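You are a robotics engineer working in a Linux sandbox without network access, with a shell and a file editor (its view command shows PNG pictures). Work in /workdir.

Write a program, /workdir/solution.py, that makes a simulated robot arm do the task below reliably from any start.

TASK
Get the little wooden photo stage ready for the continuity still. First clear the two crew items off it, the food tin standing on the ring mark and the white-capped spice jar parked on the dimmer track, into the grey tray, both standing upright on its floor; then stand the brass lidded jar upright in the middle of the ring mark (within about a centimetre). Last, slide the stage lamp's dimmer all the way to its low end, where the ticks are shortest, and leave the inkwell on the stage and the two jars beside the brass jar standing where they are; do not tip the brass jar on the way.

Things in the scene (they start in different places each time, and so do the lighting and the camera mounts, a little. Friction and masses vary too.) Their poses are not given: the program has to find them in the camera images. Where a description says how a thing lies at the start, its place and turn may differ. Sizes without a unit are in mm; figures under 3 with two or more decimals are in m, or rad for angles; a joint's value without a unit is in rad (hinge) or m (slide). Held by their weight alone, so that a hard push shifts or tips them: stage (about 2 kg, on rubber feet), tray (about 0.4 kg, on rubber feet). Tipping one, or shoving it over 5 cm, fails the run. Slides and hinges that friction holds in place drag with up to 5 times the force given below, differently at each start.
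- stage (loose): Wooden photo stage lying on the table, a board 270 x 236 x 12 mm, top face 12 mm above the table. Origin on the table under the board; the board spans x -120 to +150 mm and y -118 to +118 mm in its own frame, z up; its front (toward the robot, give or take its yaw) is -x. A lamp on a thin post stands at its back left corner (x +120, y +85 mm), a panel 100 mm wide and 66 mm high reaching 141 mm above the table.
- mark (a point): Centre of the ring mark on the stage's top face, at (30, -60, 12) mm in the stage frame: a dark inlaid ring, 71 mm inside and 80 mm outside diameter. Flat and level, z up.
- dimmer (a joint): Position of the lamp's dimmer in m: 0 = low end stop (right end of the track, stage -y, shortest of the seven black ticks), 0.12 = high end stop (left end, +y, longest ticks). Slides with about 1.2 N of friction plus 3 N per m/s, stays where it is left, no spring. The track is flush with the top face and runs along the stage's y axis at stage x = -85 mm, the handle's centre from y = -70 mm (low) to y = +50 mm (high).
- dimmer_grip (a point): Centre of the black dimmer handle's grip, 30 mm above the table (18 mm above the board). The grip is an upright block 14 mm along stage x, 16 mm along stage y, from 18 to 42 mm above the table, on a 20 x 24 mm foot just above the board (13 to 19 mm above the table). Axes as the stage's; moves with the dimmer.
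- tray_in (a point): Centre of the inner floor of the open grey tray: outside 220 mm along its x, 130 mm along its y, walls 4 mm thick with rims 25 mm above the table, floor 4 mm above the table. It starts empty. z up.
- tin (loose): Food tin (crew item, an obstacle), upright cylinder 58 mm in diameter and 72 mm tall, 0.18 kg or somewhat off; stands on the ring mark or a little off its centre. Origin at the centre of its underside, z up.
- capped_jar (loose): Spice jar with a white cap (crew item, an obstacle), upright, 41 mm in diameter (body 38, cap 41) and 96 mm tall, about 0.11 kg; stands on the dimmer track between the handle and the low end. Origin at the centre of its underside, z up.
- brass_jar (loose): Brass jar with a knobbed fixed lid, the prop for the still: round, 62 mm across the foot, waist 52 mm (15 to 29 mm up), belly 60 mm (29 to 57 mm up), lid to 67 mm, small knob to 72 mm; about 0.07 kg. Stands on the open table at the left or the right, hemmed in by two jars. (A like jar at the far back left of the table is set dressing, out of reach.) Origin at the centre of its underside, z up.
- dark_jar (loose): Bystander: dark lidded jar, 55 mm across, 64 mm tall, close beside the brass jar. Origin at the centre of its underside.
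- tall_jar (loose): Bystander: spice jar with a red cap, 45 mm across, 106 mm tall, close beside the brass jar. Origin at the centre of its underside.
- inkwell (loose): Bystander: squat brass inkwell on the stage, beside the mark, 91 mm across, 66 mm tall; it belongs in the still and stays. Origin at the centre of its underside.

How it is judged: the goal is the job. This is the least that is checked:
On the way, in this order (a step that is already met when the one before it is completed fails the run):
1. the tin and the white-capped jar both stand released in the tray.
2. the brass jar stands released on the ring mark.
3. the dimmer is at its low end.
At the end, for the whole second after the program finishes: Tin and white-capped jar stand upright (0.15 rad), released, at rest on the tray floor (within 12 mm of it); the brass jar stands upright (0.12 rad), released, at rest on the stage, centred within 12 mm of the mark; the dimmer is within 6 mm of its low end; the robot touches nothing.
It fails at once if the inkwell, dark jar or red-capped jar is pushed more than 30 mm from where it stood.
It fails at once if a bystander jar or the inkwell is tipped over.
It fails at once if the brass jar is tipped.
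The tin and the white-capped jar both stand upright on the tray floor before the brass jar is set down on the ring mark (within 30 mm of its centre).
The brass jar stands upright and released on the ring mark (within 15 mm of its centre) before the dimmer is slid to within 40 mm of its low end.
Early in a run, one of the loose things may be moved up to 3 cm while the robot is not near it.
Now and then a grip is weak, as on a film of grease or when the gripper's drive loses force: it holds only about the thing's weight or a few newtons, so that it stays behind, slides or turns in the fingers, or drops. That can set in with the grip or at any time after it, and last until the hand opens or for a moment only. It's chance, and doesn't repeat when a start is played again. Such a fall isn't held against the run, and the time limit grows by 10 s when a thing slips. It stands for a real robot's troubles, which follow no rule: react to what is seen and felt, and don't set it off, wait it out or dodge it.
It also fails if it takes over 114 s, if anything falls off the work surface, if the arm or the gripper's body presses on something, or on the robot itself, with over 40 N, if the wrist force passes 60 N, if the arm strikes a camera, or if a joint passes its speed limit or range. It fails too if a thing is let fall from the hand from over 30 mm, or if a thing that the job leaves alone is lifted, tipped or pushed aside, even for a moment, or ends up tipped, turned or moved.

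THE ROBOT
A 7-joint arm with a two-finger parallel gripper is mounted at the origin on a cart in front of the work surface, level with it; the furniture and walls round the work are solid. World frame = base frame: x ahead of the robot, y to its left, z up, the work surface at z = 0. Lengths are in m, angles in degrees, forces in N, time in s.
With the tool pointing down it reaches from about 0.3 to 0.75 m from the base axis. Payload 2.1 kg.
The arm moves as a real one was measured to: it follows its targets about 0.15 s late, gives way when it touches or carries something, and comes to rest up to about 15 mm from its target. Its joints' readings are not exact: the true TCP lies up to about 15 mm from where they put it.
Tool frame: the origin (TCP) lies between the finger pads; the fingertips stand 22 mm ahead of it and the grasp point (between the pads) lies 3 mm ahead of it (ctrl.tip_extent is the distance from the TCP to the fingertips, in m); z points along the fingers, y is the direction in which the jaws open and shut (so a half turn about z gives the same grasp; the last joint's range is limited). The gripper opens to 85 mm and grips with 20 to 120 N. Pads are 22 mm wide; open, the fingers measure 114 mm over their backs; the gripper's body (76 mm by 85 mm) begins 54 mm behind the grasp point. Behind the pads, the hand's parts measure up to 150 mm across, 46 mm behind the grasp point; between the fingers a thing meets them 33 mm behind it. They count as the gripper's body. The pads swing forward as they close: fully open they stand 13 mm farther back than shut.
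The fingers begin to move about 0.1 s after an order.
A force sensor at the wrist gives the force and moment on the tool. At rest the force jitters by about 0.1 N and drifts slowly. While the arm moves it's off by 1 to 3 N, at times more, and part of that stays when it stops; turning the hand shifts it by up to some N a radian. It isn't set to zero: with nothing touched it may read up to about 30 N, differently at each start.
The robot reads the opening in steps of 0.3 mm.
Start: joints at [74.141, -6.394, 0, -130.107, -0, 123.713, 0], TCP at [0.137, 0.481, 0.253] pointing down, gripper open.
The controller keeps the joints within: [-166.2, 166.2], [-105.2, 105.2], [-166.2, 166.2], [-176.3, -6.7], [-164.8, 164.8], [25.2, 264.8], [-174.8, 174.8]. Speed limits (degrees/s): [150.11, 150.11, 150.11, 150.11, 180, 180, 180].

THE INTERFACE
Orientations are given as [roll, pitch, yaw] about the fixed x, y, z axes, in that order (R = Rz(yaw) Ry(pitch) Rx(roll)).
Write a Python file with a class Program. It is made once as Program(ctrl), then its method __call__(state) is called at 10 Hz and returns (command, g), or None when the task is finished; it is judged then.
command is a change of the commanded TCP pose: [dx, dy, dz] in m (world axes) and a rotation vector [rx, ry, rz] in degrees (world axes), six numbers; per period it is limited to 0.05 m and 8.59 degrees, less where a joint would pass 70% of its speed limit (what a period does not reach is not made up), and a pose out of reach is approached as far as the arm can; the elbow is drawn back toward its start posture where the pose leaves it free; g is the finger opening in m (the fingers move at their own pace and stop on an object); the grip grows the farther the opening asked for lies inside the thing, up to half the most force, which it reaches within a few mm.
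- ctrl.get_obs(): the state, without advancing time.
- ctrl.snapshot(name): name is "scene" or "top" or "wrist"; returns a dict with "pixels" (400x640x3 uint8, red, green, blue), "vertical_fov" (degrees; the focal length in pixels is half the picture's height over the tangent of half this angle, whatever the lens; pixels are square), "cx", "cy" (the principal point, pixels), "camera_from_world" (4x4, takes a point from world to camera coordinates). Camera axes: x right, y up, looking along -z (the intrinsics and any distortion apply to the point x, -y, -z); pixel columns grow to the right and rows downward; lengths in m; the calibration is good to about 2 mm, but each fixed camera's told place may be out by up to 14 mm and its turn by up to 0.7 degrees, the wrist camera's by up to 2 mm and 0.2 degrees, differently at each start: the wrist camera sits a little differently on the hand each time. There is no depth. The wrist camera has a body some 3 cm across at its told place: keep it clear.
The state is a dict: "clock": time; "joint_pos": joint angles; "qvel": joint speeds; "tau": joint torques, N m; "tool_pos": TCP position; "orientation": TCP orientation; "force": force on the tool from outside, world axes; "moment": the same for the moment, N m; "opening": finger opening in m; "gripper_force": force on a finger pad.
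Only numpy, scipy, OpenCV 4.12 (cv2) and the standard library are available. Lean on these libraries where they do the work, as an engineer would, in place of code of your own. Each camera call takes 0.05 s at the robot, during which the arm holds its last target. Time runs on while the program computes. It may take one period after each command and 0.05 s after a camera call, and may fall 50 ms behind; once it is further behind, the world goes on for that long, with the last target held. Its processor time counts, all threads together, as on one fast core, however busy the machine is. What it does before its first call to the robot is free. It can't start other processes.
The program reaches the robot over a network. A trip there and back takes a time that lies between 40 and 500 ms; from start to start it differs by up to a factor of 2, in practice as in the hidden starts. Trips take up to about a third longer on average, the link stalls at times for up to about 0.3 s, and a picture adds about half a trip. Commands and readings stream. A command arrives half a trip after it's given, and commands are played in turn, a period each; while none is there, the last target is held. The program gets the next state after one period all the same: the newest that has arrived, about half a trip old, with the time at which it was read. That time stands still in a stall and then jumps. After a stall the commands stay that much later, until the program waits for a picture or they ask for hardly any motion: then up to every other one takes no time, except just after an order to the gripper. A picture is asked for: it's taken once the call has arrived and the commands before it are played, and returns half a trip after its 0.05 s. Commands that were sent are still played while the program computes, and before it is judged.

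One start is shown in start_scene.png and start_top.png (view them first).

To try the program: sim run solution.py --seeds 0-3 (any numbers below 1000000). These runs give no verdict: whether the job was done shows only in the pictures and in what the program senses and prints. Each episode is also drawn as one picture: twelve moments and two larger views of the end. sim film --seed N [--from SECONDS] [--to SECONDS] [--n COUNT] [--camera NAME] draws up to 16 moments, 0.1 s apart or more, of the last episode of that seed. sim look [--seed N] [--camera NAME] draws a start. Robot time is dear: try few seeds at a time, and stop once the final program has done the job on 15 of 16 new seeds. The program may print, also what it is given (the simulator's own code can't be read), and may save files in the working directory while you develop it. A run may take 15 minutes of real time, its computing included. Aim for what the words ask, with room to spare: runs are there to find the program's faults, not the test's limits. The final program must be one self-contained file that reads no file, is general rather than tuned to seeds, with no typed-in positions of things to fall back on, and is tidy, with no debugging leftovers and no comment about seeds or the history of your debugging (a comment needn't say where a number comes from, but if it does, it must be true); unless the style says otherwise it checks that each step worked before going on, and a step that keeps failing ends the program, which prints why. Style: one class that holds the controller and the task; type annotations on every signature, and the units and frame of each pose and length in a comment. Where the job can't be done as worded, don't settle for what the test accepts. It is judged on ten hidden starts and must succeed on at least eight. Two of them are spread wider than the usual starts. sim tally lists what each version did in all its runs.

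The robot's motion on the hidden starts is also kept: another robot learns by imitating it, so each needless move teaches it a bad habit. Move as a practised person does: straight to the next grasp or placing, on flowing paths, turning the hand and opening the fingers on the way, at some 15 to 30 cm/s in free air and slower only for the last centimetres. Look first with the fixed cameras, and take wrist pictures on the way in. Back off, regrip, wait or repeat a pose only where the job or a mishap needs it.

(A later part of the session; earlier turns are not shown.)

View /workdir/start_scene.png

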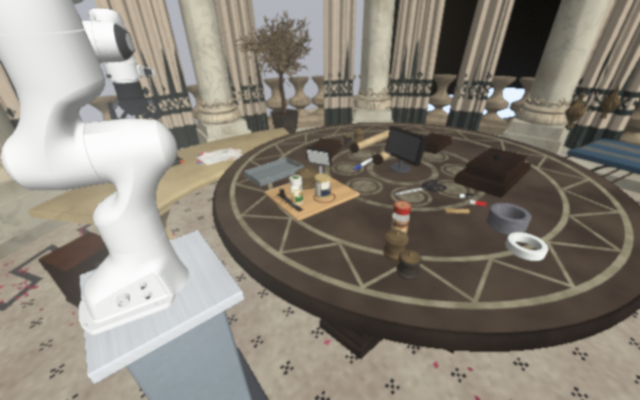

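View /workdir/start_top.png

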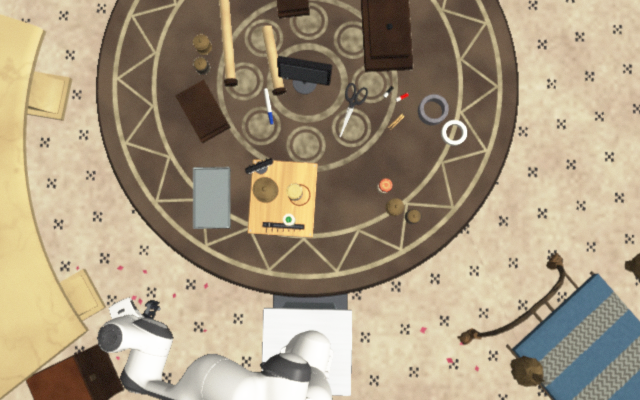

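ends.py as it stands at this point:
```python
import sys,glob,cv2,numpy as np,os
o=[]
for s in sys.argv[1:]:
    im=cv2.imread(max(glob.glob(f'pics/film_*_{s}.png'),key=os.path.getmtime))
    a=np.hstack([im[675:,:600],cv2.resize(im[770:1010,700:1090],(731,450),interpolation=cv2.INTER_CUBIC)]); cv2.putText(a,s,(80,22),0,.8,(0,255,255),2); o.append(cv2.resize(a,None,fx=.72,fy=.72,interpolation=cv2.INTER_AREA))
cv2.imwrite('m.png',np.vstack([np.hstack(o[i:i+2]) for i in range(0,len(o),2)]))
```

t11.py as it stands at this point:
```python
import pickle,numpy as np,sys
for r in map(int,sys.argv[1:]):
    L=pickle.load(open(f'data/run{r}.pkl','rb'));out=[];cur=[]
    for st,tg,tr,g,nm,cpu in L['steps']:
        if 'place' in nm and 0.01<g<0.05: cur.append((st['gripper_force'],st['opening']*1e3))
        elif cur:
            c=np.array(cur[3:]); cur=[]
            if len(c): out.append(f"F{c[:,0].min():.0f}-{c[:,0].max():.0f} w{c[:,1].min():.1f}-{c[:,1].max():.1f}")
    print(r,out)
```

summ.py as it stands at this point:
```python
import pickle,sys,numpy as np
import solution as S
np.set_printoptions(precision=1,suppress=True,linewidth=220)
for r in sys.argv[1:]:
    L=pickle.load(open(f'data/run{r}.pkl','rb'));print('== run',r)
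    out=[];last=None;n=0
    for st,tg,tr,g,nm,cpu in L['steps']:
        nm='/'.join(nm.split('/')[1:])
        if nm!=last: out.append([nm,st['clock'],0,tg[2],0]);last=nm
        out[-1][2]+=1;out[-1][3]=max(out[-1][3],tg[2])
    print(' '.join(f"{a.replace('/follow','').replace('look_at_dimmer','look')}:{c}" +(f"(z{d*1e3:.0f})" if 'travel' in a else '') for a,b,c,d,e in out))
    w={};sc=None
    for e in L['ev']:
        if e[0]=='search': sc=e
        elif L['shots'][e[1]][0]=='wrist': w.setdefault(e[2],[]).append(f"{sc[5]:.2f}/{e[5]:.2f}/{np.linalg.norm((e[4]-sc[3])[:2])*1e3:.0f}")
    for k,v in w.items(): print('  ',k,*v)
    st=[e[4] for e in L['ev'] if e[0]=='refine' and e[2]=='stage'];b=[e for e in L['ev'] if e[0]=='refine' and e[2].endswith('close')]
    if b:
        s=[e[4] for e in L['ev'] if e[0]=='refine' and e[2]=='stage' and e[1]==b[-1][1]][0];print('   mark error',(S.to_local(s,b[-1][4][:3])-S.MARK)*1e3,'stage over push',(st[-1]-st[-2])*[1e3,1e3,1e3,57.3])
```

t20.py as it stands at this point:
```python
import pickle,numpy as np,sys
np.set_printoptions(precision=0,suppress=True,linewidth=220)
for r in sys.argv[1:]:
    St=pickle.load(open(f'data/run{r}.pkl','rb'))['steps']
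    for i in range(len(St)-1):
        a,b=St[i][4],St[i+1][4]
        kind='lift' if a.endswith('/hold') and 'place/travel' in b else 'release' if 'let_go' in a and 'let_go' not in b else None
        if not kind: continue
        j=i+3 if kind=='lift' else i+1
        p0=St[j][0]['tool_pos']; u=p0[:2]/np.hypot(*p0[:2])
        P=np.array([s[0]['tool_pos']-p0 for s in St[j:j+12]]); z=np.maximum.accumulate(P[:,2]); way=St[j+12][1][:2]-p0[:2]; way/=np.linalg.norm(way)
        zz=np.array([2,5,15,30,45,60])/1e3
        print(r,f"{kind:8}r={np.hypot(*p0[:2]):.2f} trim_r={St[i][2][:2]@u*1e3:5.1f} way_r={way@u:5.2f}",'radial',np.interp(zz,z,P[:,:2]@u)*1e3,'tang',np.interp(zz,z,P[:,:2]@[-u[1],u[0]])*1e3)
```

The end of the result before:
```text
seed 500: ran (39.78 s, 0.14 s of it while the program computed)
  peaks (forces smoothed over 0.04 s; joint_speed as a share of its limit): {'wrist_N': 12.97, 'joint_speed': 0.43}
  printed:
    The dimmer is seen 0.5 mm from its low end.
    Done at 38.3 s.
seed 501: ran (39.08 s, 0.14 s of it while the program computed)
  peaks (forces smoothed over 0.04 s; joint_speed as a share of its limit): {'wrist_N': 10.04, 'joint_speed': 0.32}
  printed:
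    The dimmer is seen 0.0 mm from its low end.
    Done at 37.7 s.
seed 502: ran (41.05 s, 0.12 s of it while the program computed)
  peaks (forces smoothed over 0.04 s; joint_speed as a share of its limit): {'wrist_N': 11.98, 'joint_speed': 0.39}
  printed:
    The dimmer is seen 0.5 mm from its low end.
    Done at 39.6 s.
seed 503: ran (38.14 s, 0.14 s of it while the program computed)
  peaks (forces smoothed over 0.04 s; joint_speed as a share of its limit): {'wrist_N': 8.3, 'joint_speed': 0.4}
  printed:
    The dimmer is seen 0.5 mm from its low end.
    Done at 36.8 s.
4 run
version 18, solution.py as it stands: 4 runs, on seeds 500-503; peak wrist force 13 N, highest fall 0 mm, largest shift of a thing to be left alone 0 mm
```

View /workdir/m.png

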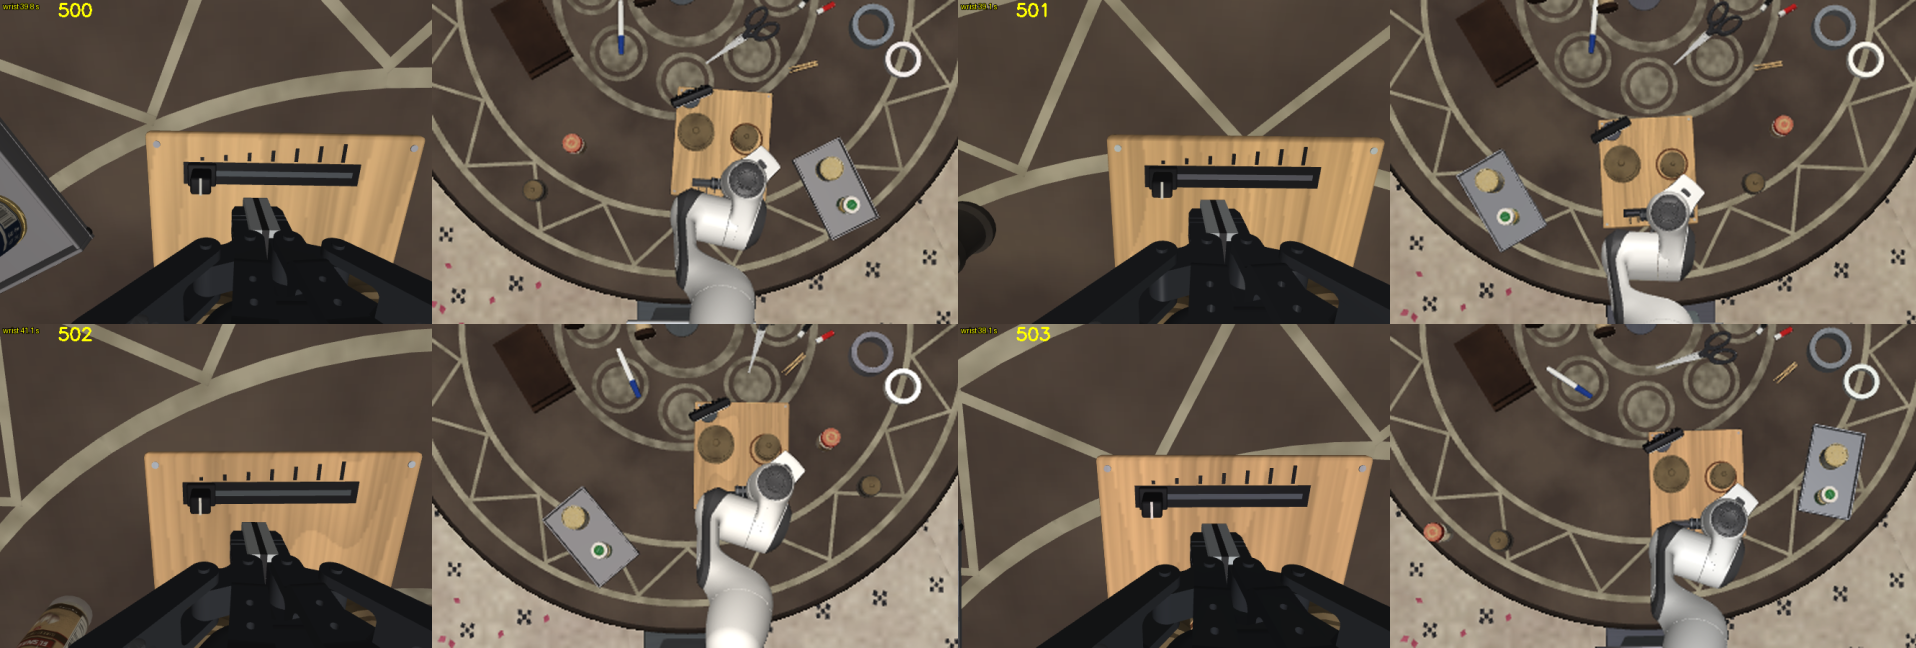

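```bash
cd /workdir && sim run solution.py --seeds 504-507 | grep -v drawn; python3 ends.py 504 505 506 507; sim tally | tail -1
```

View /workdir/m.png

```text
seed 504: ran (40.08 s, 0.08 s of it while the program computed)
  peaks (forces smoothed over 0.04 s; joint_speed as a share of its limit): {'wrist_N': 12.63, 'joint_speed': 0.41}
  printed:
    The dimmer is seen 0.5 mm from its low end.
    Done at 38.6 s.
seed 505: ran (36.33 s, 0.19 s of it while the program computed)
  peaks (forces smoothed over 0.04 s; joint_speed as a share of its limit): {'wrist_N': 9.61, 'joint_speed': 0.31}
  printed:
    The dimmer is seen 0.5 mm from its low end.
    Done at 34.9 s.
seed 506: ran (50.21 s, 0.24 s of it while the program computed)
  peaks (forces smoothed over 0.04 s; joint_speed as a share of its limit): {'wrist_N': 8.93, 'joint_speed': 0.36}
  printed:
    Trouble with the brass_jar at 30.5 s: the grip went weak.
    Trouble with the brass_jar at 35.3 s: the grip went weak.
    The dimmer is seen 0.5 mm from its low end.
    Done at 48.8 s.
seed 507: ran (40.81 s, 0.19 s of it while the program computed)
  peaks (forces smoothed over 0.04 s; joint_speed as a share of its limit): {'wrist_N': 11.85, 'joint_speed': 0.4}
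  printed:
    The dimmer is seen 0.5 mm from its low end.
    Done at 39.4 s.
4 run
version 18, solution.py as it stands: 8 runs, on seeds 500-507; peak wrist force 13 N, highest fall 0 mm, largest shift of a thing to be left alone 2 mm
```

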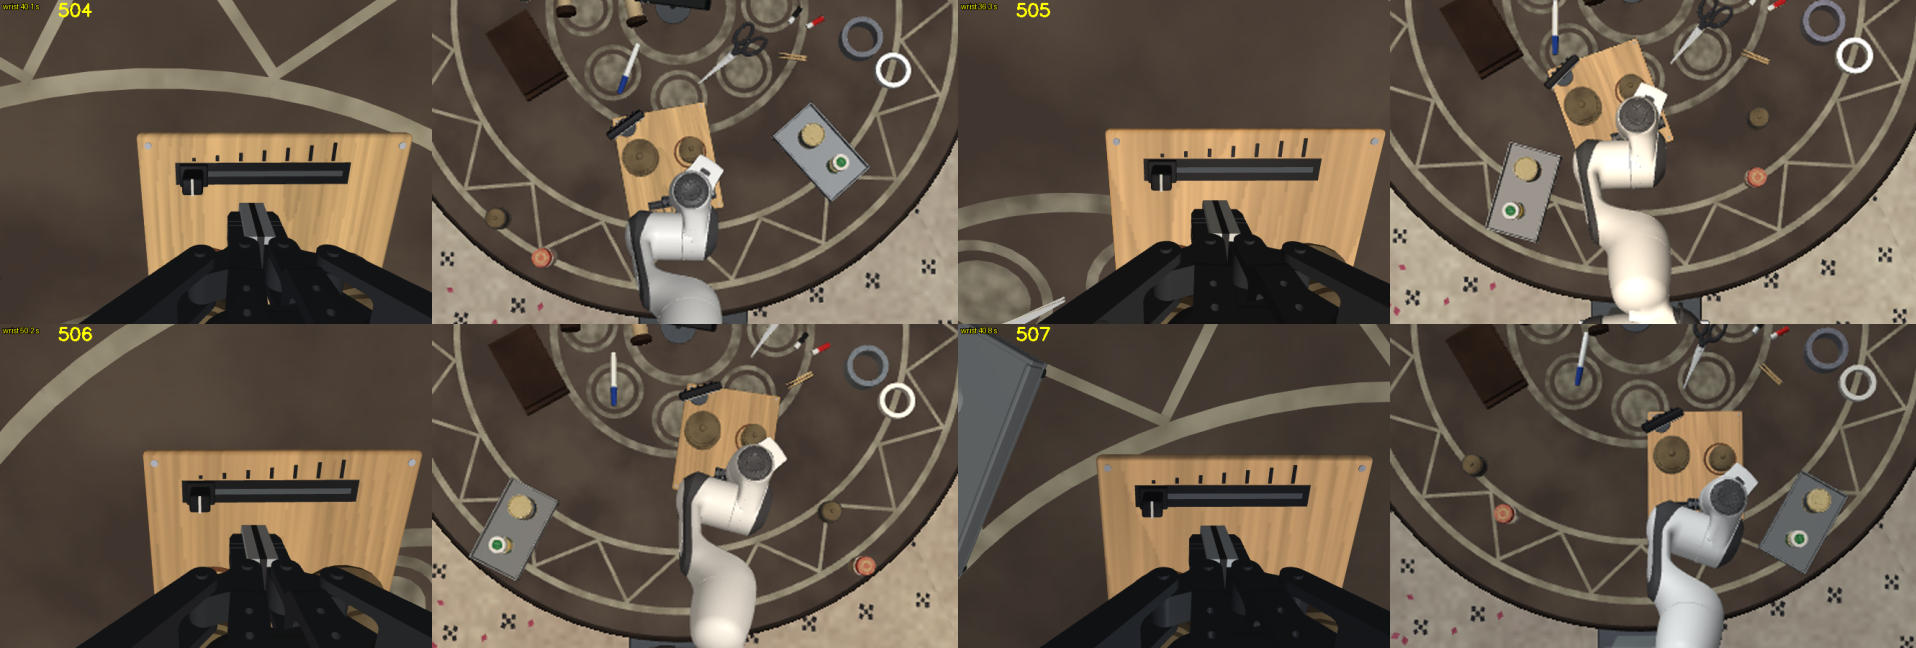

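```bash
cd /workdir && cat > diffs.py <<'E'
import cv2,glob,numpy as np,sys,subprocess
o=[]
for s in sys.argv[1:]:
    f=subprocess.run(f'sim film --seed {s} --from 11 --n 2 --camera top',shell=True,capture_output=True,text=True).stdout.split()[-1]; im=cv2.imread(f).astype(int)
    a,b=im[:,:600],im[:,600:]; d=np.clip(128+5*(b-a),0,255); m=(0.7*d+0.3*b).astype(np.uint8)
    m=cv2.resize(m[110:320,110:480],None,fx=2.4,fy=2.4); cv2.putText(m,str(s),(5,22),0,.8,(0,255,255),2); o.append(m)
cv2.imwrite('m.png',np.vstack([np.hstack(o[i:i+2]) for i in range(0,len(o),2)]))
E
python3 diffs.py 504 505 506 507; sim film --seed 506 --from 27.5 --to 35.5 --n 16 --camera wrist; cp $(ls -t pics/part_*_506.png | head -1) m2.png
```

View /workdir/m.png

View /workdir/m2.png

```text
picture: /workdir/pics/part_19_506.png
```

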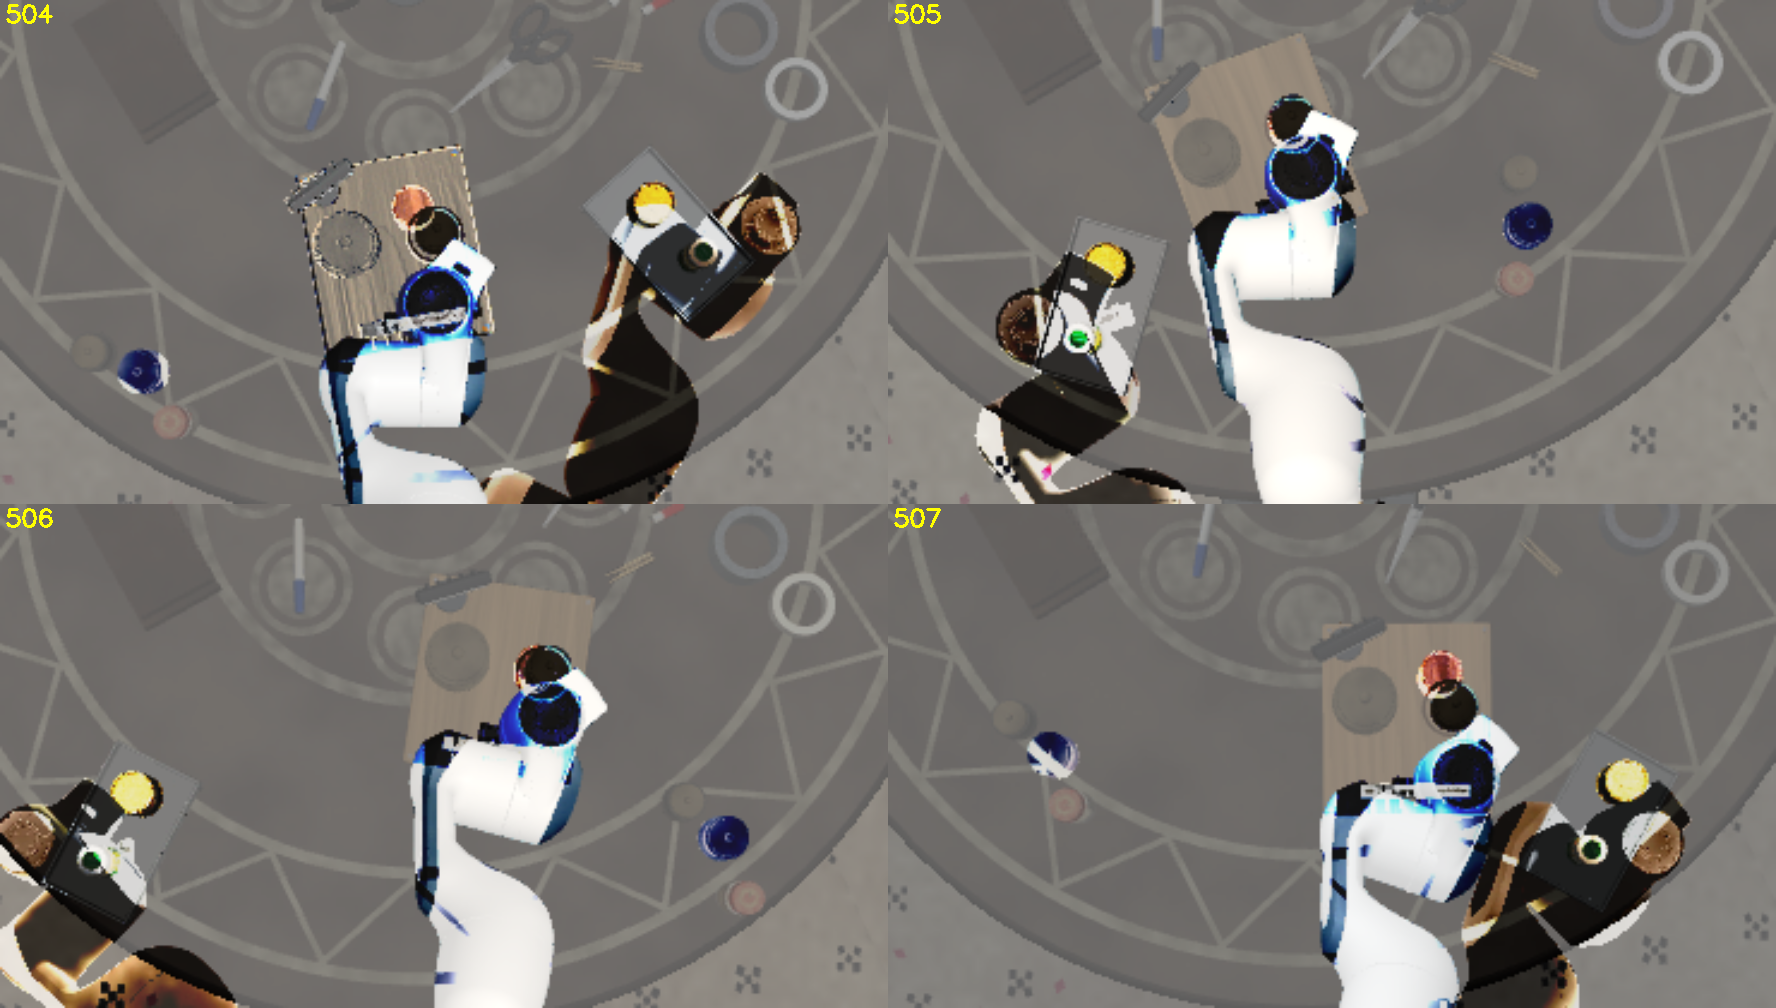

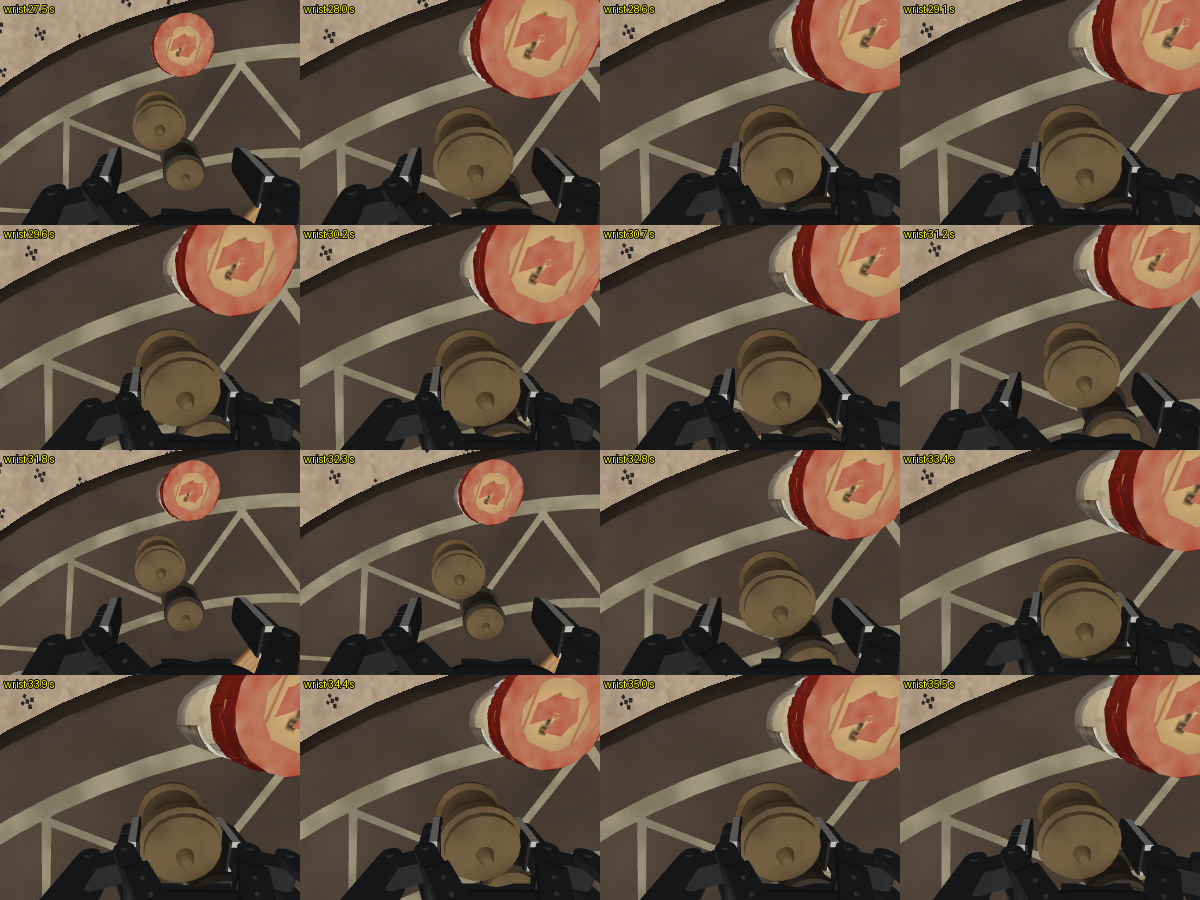

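```bash
cd /workdir && cat solution.py devtail.py > dev.py; sim run dev.py --seeds 506 | grep -v drawn; python3 t11.py 29; python3 summ.py 29; python3 t20.py 29; sim film --seed 504 --from 34.5 --to 38 --n 8 --camera top
```

```text
seed 506: ran (41.18 s, 0.16 s of it while the program computed)
  peaks (forces smoothed over 0.04 s; joint_speed as a share of its limit): {'wrist_N': 11.02, 'joint_speed': 0.4}
  printed:
    The dimmer is seen 0.5 mm from its low end.
    Done at 39.8 s.
    log 29 lag 0.43
1 run
29 ['F60-60 w39.0-39.0', 'F64-64 w56.3-56.3', 'F63-63 w53.9-53.9']
== run 29
approach/travel:34(z251) grip:11 grip/hold:8 place/travel:27(z161) place:10 place:7 place/let_go:2 approach/travel:31(z160) grip:11 grip/hold:6 place/travel:30(z162) place:9 place:8 place/let_go:2 approach/travel:37(z148) grip:11 grip/hold:6 place/travel:21(z143) place:9 place:10 place/let_go:2 look/travel:17(z140) push_dimmer:20 push_dimmer:8 push_dimmer:9 :1
   stage 0.82/0.86/17 0.84/0.84/3 0.90/0.90/1 0.78/0.83/2 0.91/0.92/6 0.98/0.92/4
   capped_jar 1.00/1.00/2 0.99/0.98/1 0.99/0.97/2
   tray 0.99/0.97/30 1.00/1.00/3
   tin 0.72/0.55/1 1.00/0.96/1
   brass_jar 0.99/1.00/3
   dark_jar 0.99/0.91/8
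   tall_jar 1.00/1.00/5
   brass_jar close 0.56/0.88/1
   mark error [ 1.7 -0.4  4.2] stage over push [-3.7  0.7 -2.2 -0.1]
29 lift    r=0.63 trim_r=  6.4 way_r=-0.49 radial [ 1.  2.  3.  1. -1. -8.] tang [-0. -0. -0.  2.  6. 16.]
29 release r=0.61 trim_r=  6.2 way_r=-0.37 radial [ 2.  3.  4.  3.  2. -3.] tang [ -1.  -1.  -2.  -4.  -6. -12.]
29 lift    r=0.71 trim_r=  9.4 way_r=-0.52 radial [1. 2. 3. 3. 3. 0.] tang [-0.  0.  1.  2.  4.  8.]
29 release r=0.65 trim_r=  3.9 way_r=-0.66 radial [ 1.  1.  2.  0. -3. -9.] tang [  0.   0.  -0.  -2.  -4. -10.]
29 lift    r=0.63 trim_r=  8.8 way_r= 0.01 radial [1. 2. 3. 3. 3. 2.] tang [-0. -0. -1.  0.  1.  5.]
29 release r=0.72 trim_r=  6.5 way_r=-0.73 radial [ 1.  2.  3.  4.  2. -3.] tang [-0. -0. -0.  0.  1.  5.]
picture: /workdir/pics/part_20_504.png
```

```bash
cd /workdir && sim run solution.py --seeds 508-511 | grep -v drawn; python3 ends.py 508 509 510 511; sim tally | grep "as it stands"
```

View /workdir/m.png

```text
seed 508: ran (39.1 s, 0.14 s of it while the program computed)
  peaks (forces smoothed over 0.04 s; joint_speed as a share of its limit): {'wrist_N': 9.46, 'joint_speed': 0.29}
  printed:
    The dimmer is seen 0.0 mm from its low end.
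    Done at 37.7 s.
seed 509: ran (43.14 s, 0.18 s of it while the program computed)
  peaks (forces smoothed over 0.04 s; joint_speed as a share of its limit): {'wrist_N': 8.85, 'joint_speed': 0.29}
  printed:
    Trouble with the tin at 16.9 s: the grip went weak.
    The dimmer is seen 0.5 mm from its low end.
    Done at 41.8 s.
seed 510: ran (46.5 s, 0.12 s of it while the program computed)
  peaks (forces smoothed over 0.04 s; joint_speed as a share of its limit): {'wrist_N': 15.08, 'joint_speed': 0.43}
  printed:
    Trouble with the capped_jar at 8.9 s: the grip went weak.
    Trouble with the brass_jar at 37.7 s: it is not seen standing.
    The dimmer is seen 0.0 mm from its low end.
    Done at 45.0 s.
seed 511: ran (36.49 s, 0.14 s of it while the program computed)
  peaks (forces smoothed over 0.04 s; joint_speed as a share of its limit): {'wrist_N': 11.31, 'joint_speed': 0.35}
  printed:
    The dimmer is seen 0.5 mm from its low end.
    Done at 35.1 s.
4 run
version 18, solution.py as it stands: 12 runs, on seeds 500-511; peak wrist force 15 N, highest fall 0 mm, largest shift of a thing to be left alone 2 mm
```

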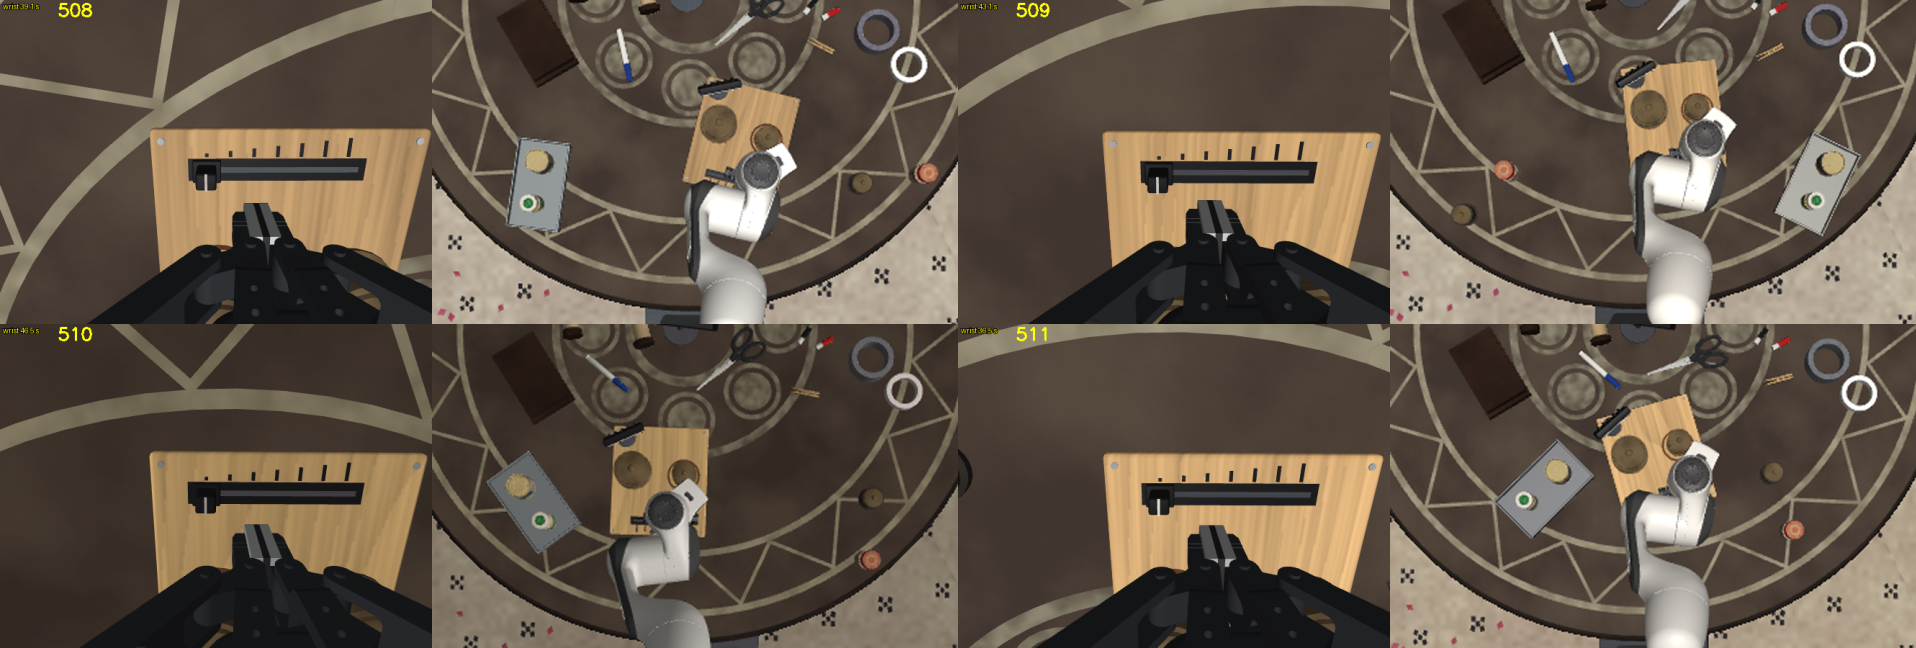

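```bash
cd /workdir && sim run solution.py --seeds 512-515 | grep -v drawn; python3 ends.py 512 513 514 515; sim tally | tail -12
```

View /workdir/m.png

```text
seed 512: ran (37.41 s, 0.26 s of it while the program computed)
  peaks (forces smoothed over 0.04 s; joint_speed as a share of its limit): {'wrist_N': 10.77, 'joint_speed': 0.37}
  printed:
    The dimmer is seen 0.5 mm from its low end.
    Done at 36.0 s.
seed 513: ran (36.93 s, 0.33 s of it while the program computed)
  peaks (forces smoothed over 0.04 s; joint_speed as a share of its limit): {'wrist_N': 9.61, 'joint_speed': 0.41}
  printed:
    The dimmer is seen 0.5 mm from its low end.
    Done at 35.6 s.
seed 514: ran (38.13 s, 0.26 s of it while the program computed)
  peaks (forces smoothed over 0.04 s; joint_speed as a share of its limit): {'wrist_N': 11.77, 'joint_speed': 0.25}
  printed:
    The dimmer is seen 0.5 mm from its low end.
    Done at 36.8 s.
seed 515: ran (36.98 s, 0.26 s of it while the program computed)
  peaks (forces smoothed over 0.04 s; joint_speed as a share of its limit): {'wrist_N': 9.42, 'joint_speed': 0.33}
  printed:
    The dimmer is seen 0.5 mm from its low end.
    Done at 35.6 s.
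4 run
version 8, dev.py: 4 runs, on seeds 200-203; peak wrist force 10 N, highest fall 0 mm, largest shift of a thing to be left alone 1 mm
version 9, dev.py: 1 runs, on seeds 204; peak wrist force 4 N, highest fall 21 mm, largest shift of a thing to be left alone 0 mm
version 10, dev.py: 1 runs, on seeds 204; peak wrist force 12 N, highest fall 0 mm, largest shift of a thing to be left alone 0 mm
version 11, dev.py: 1 runs, on seeds 205; peak wrist force 25 N, highest fall 3 mm, largest shift of a thing to be left alone 0 mm
version 12, dev.py: 4 runs, on seeds 206-209; peak wrist force 11 N, highest fall 0 mm, largest shift of a thing to be left alone 0 mm
version 13, solution.py: 4 runs, on seeds 300-303; peak wrist force 15 N, highest fall 0 mm, largest shift of a thing to be left alone 0 mm
version 14, dev.py: 1 runs, on seeds 301; peak wrist force 11 N, highest fall 0 mm, largest shift of a thing to be left alone 0 mm
version 15, solution.py: 12 runs, on seeds 400-411; peak wrist force 14 N, highest fall 0 mm, largest shift of a thing to be left alone 4 mm
version 16, dev.py: 2 runs, on seeds 301,400; peak wrist force 11 N, highest fall 0 mm, largest shift of a thing to be left alone 0 mm
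version 17, dev.py: 2 runs, on seeds 210-211; peak wrist force 14 N, highest fall 0 mm, largest shift of a thing to be left alone 0 mm
version 18, solution.py as it stands: 16 runs, on seeds 500-515; peak wrist force 15 N, highest fall 0 mm, largest shift of a thing to be left alone 2 mm
version 19, dev.py: 1 runs, on seeds 506; peak wrist force 11 N, highest fall 0 mm, largest shift of a thing to be left alone 0 mm
```

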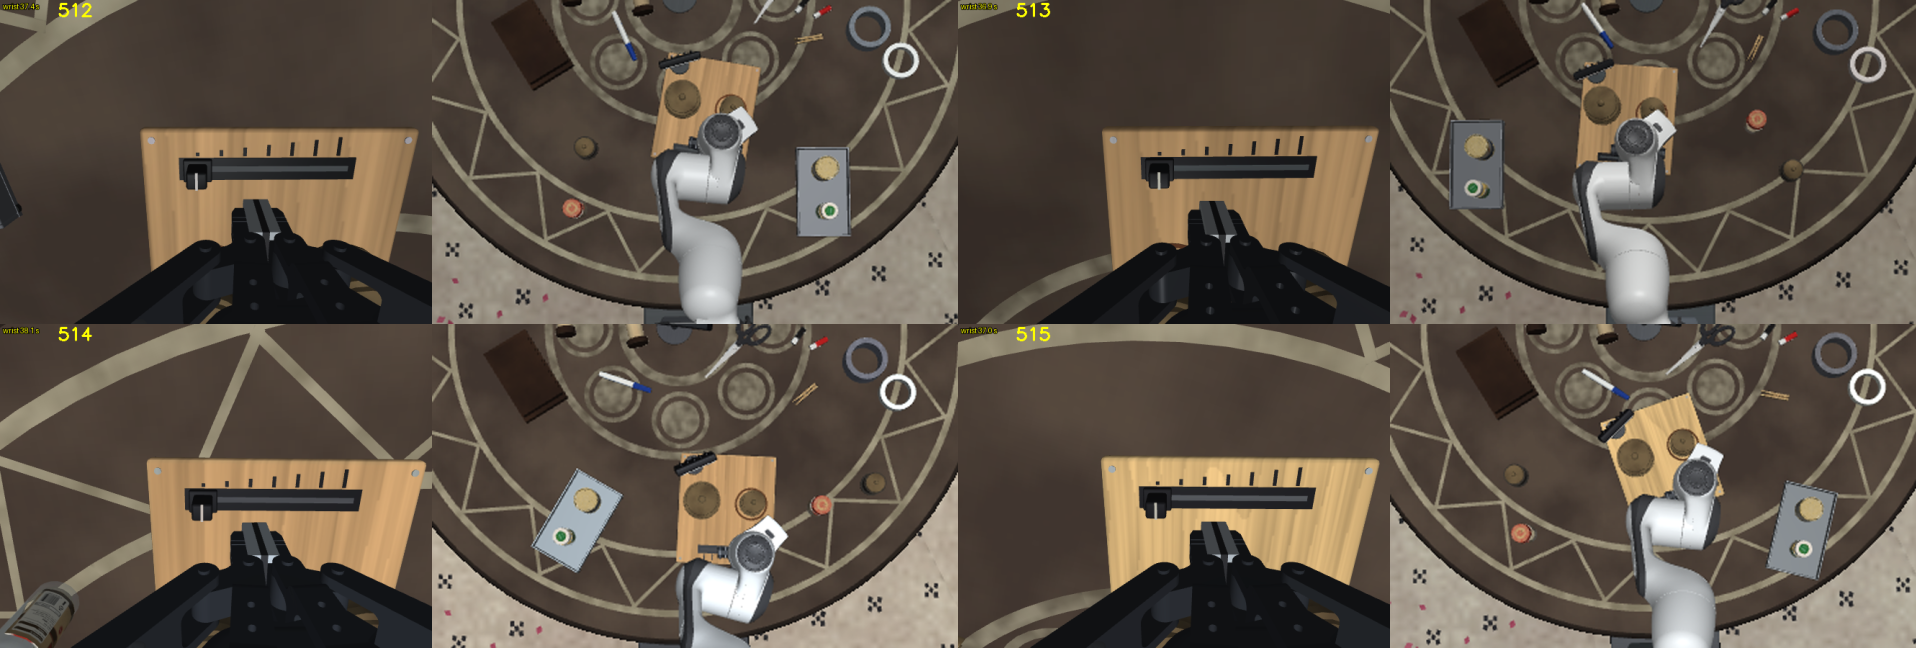

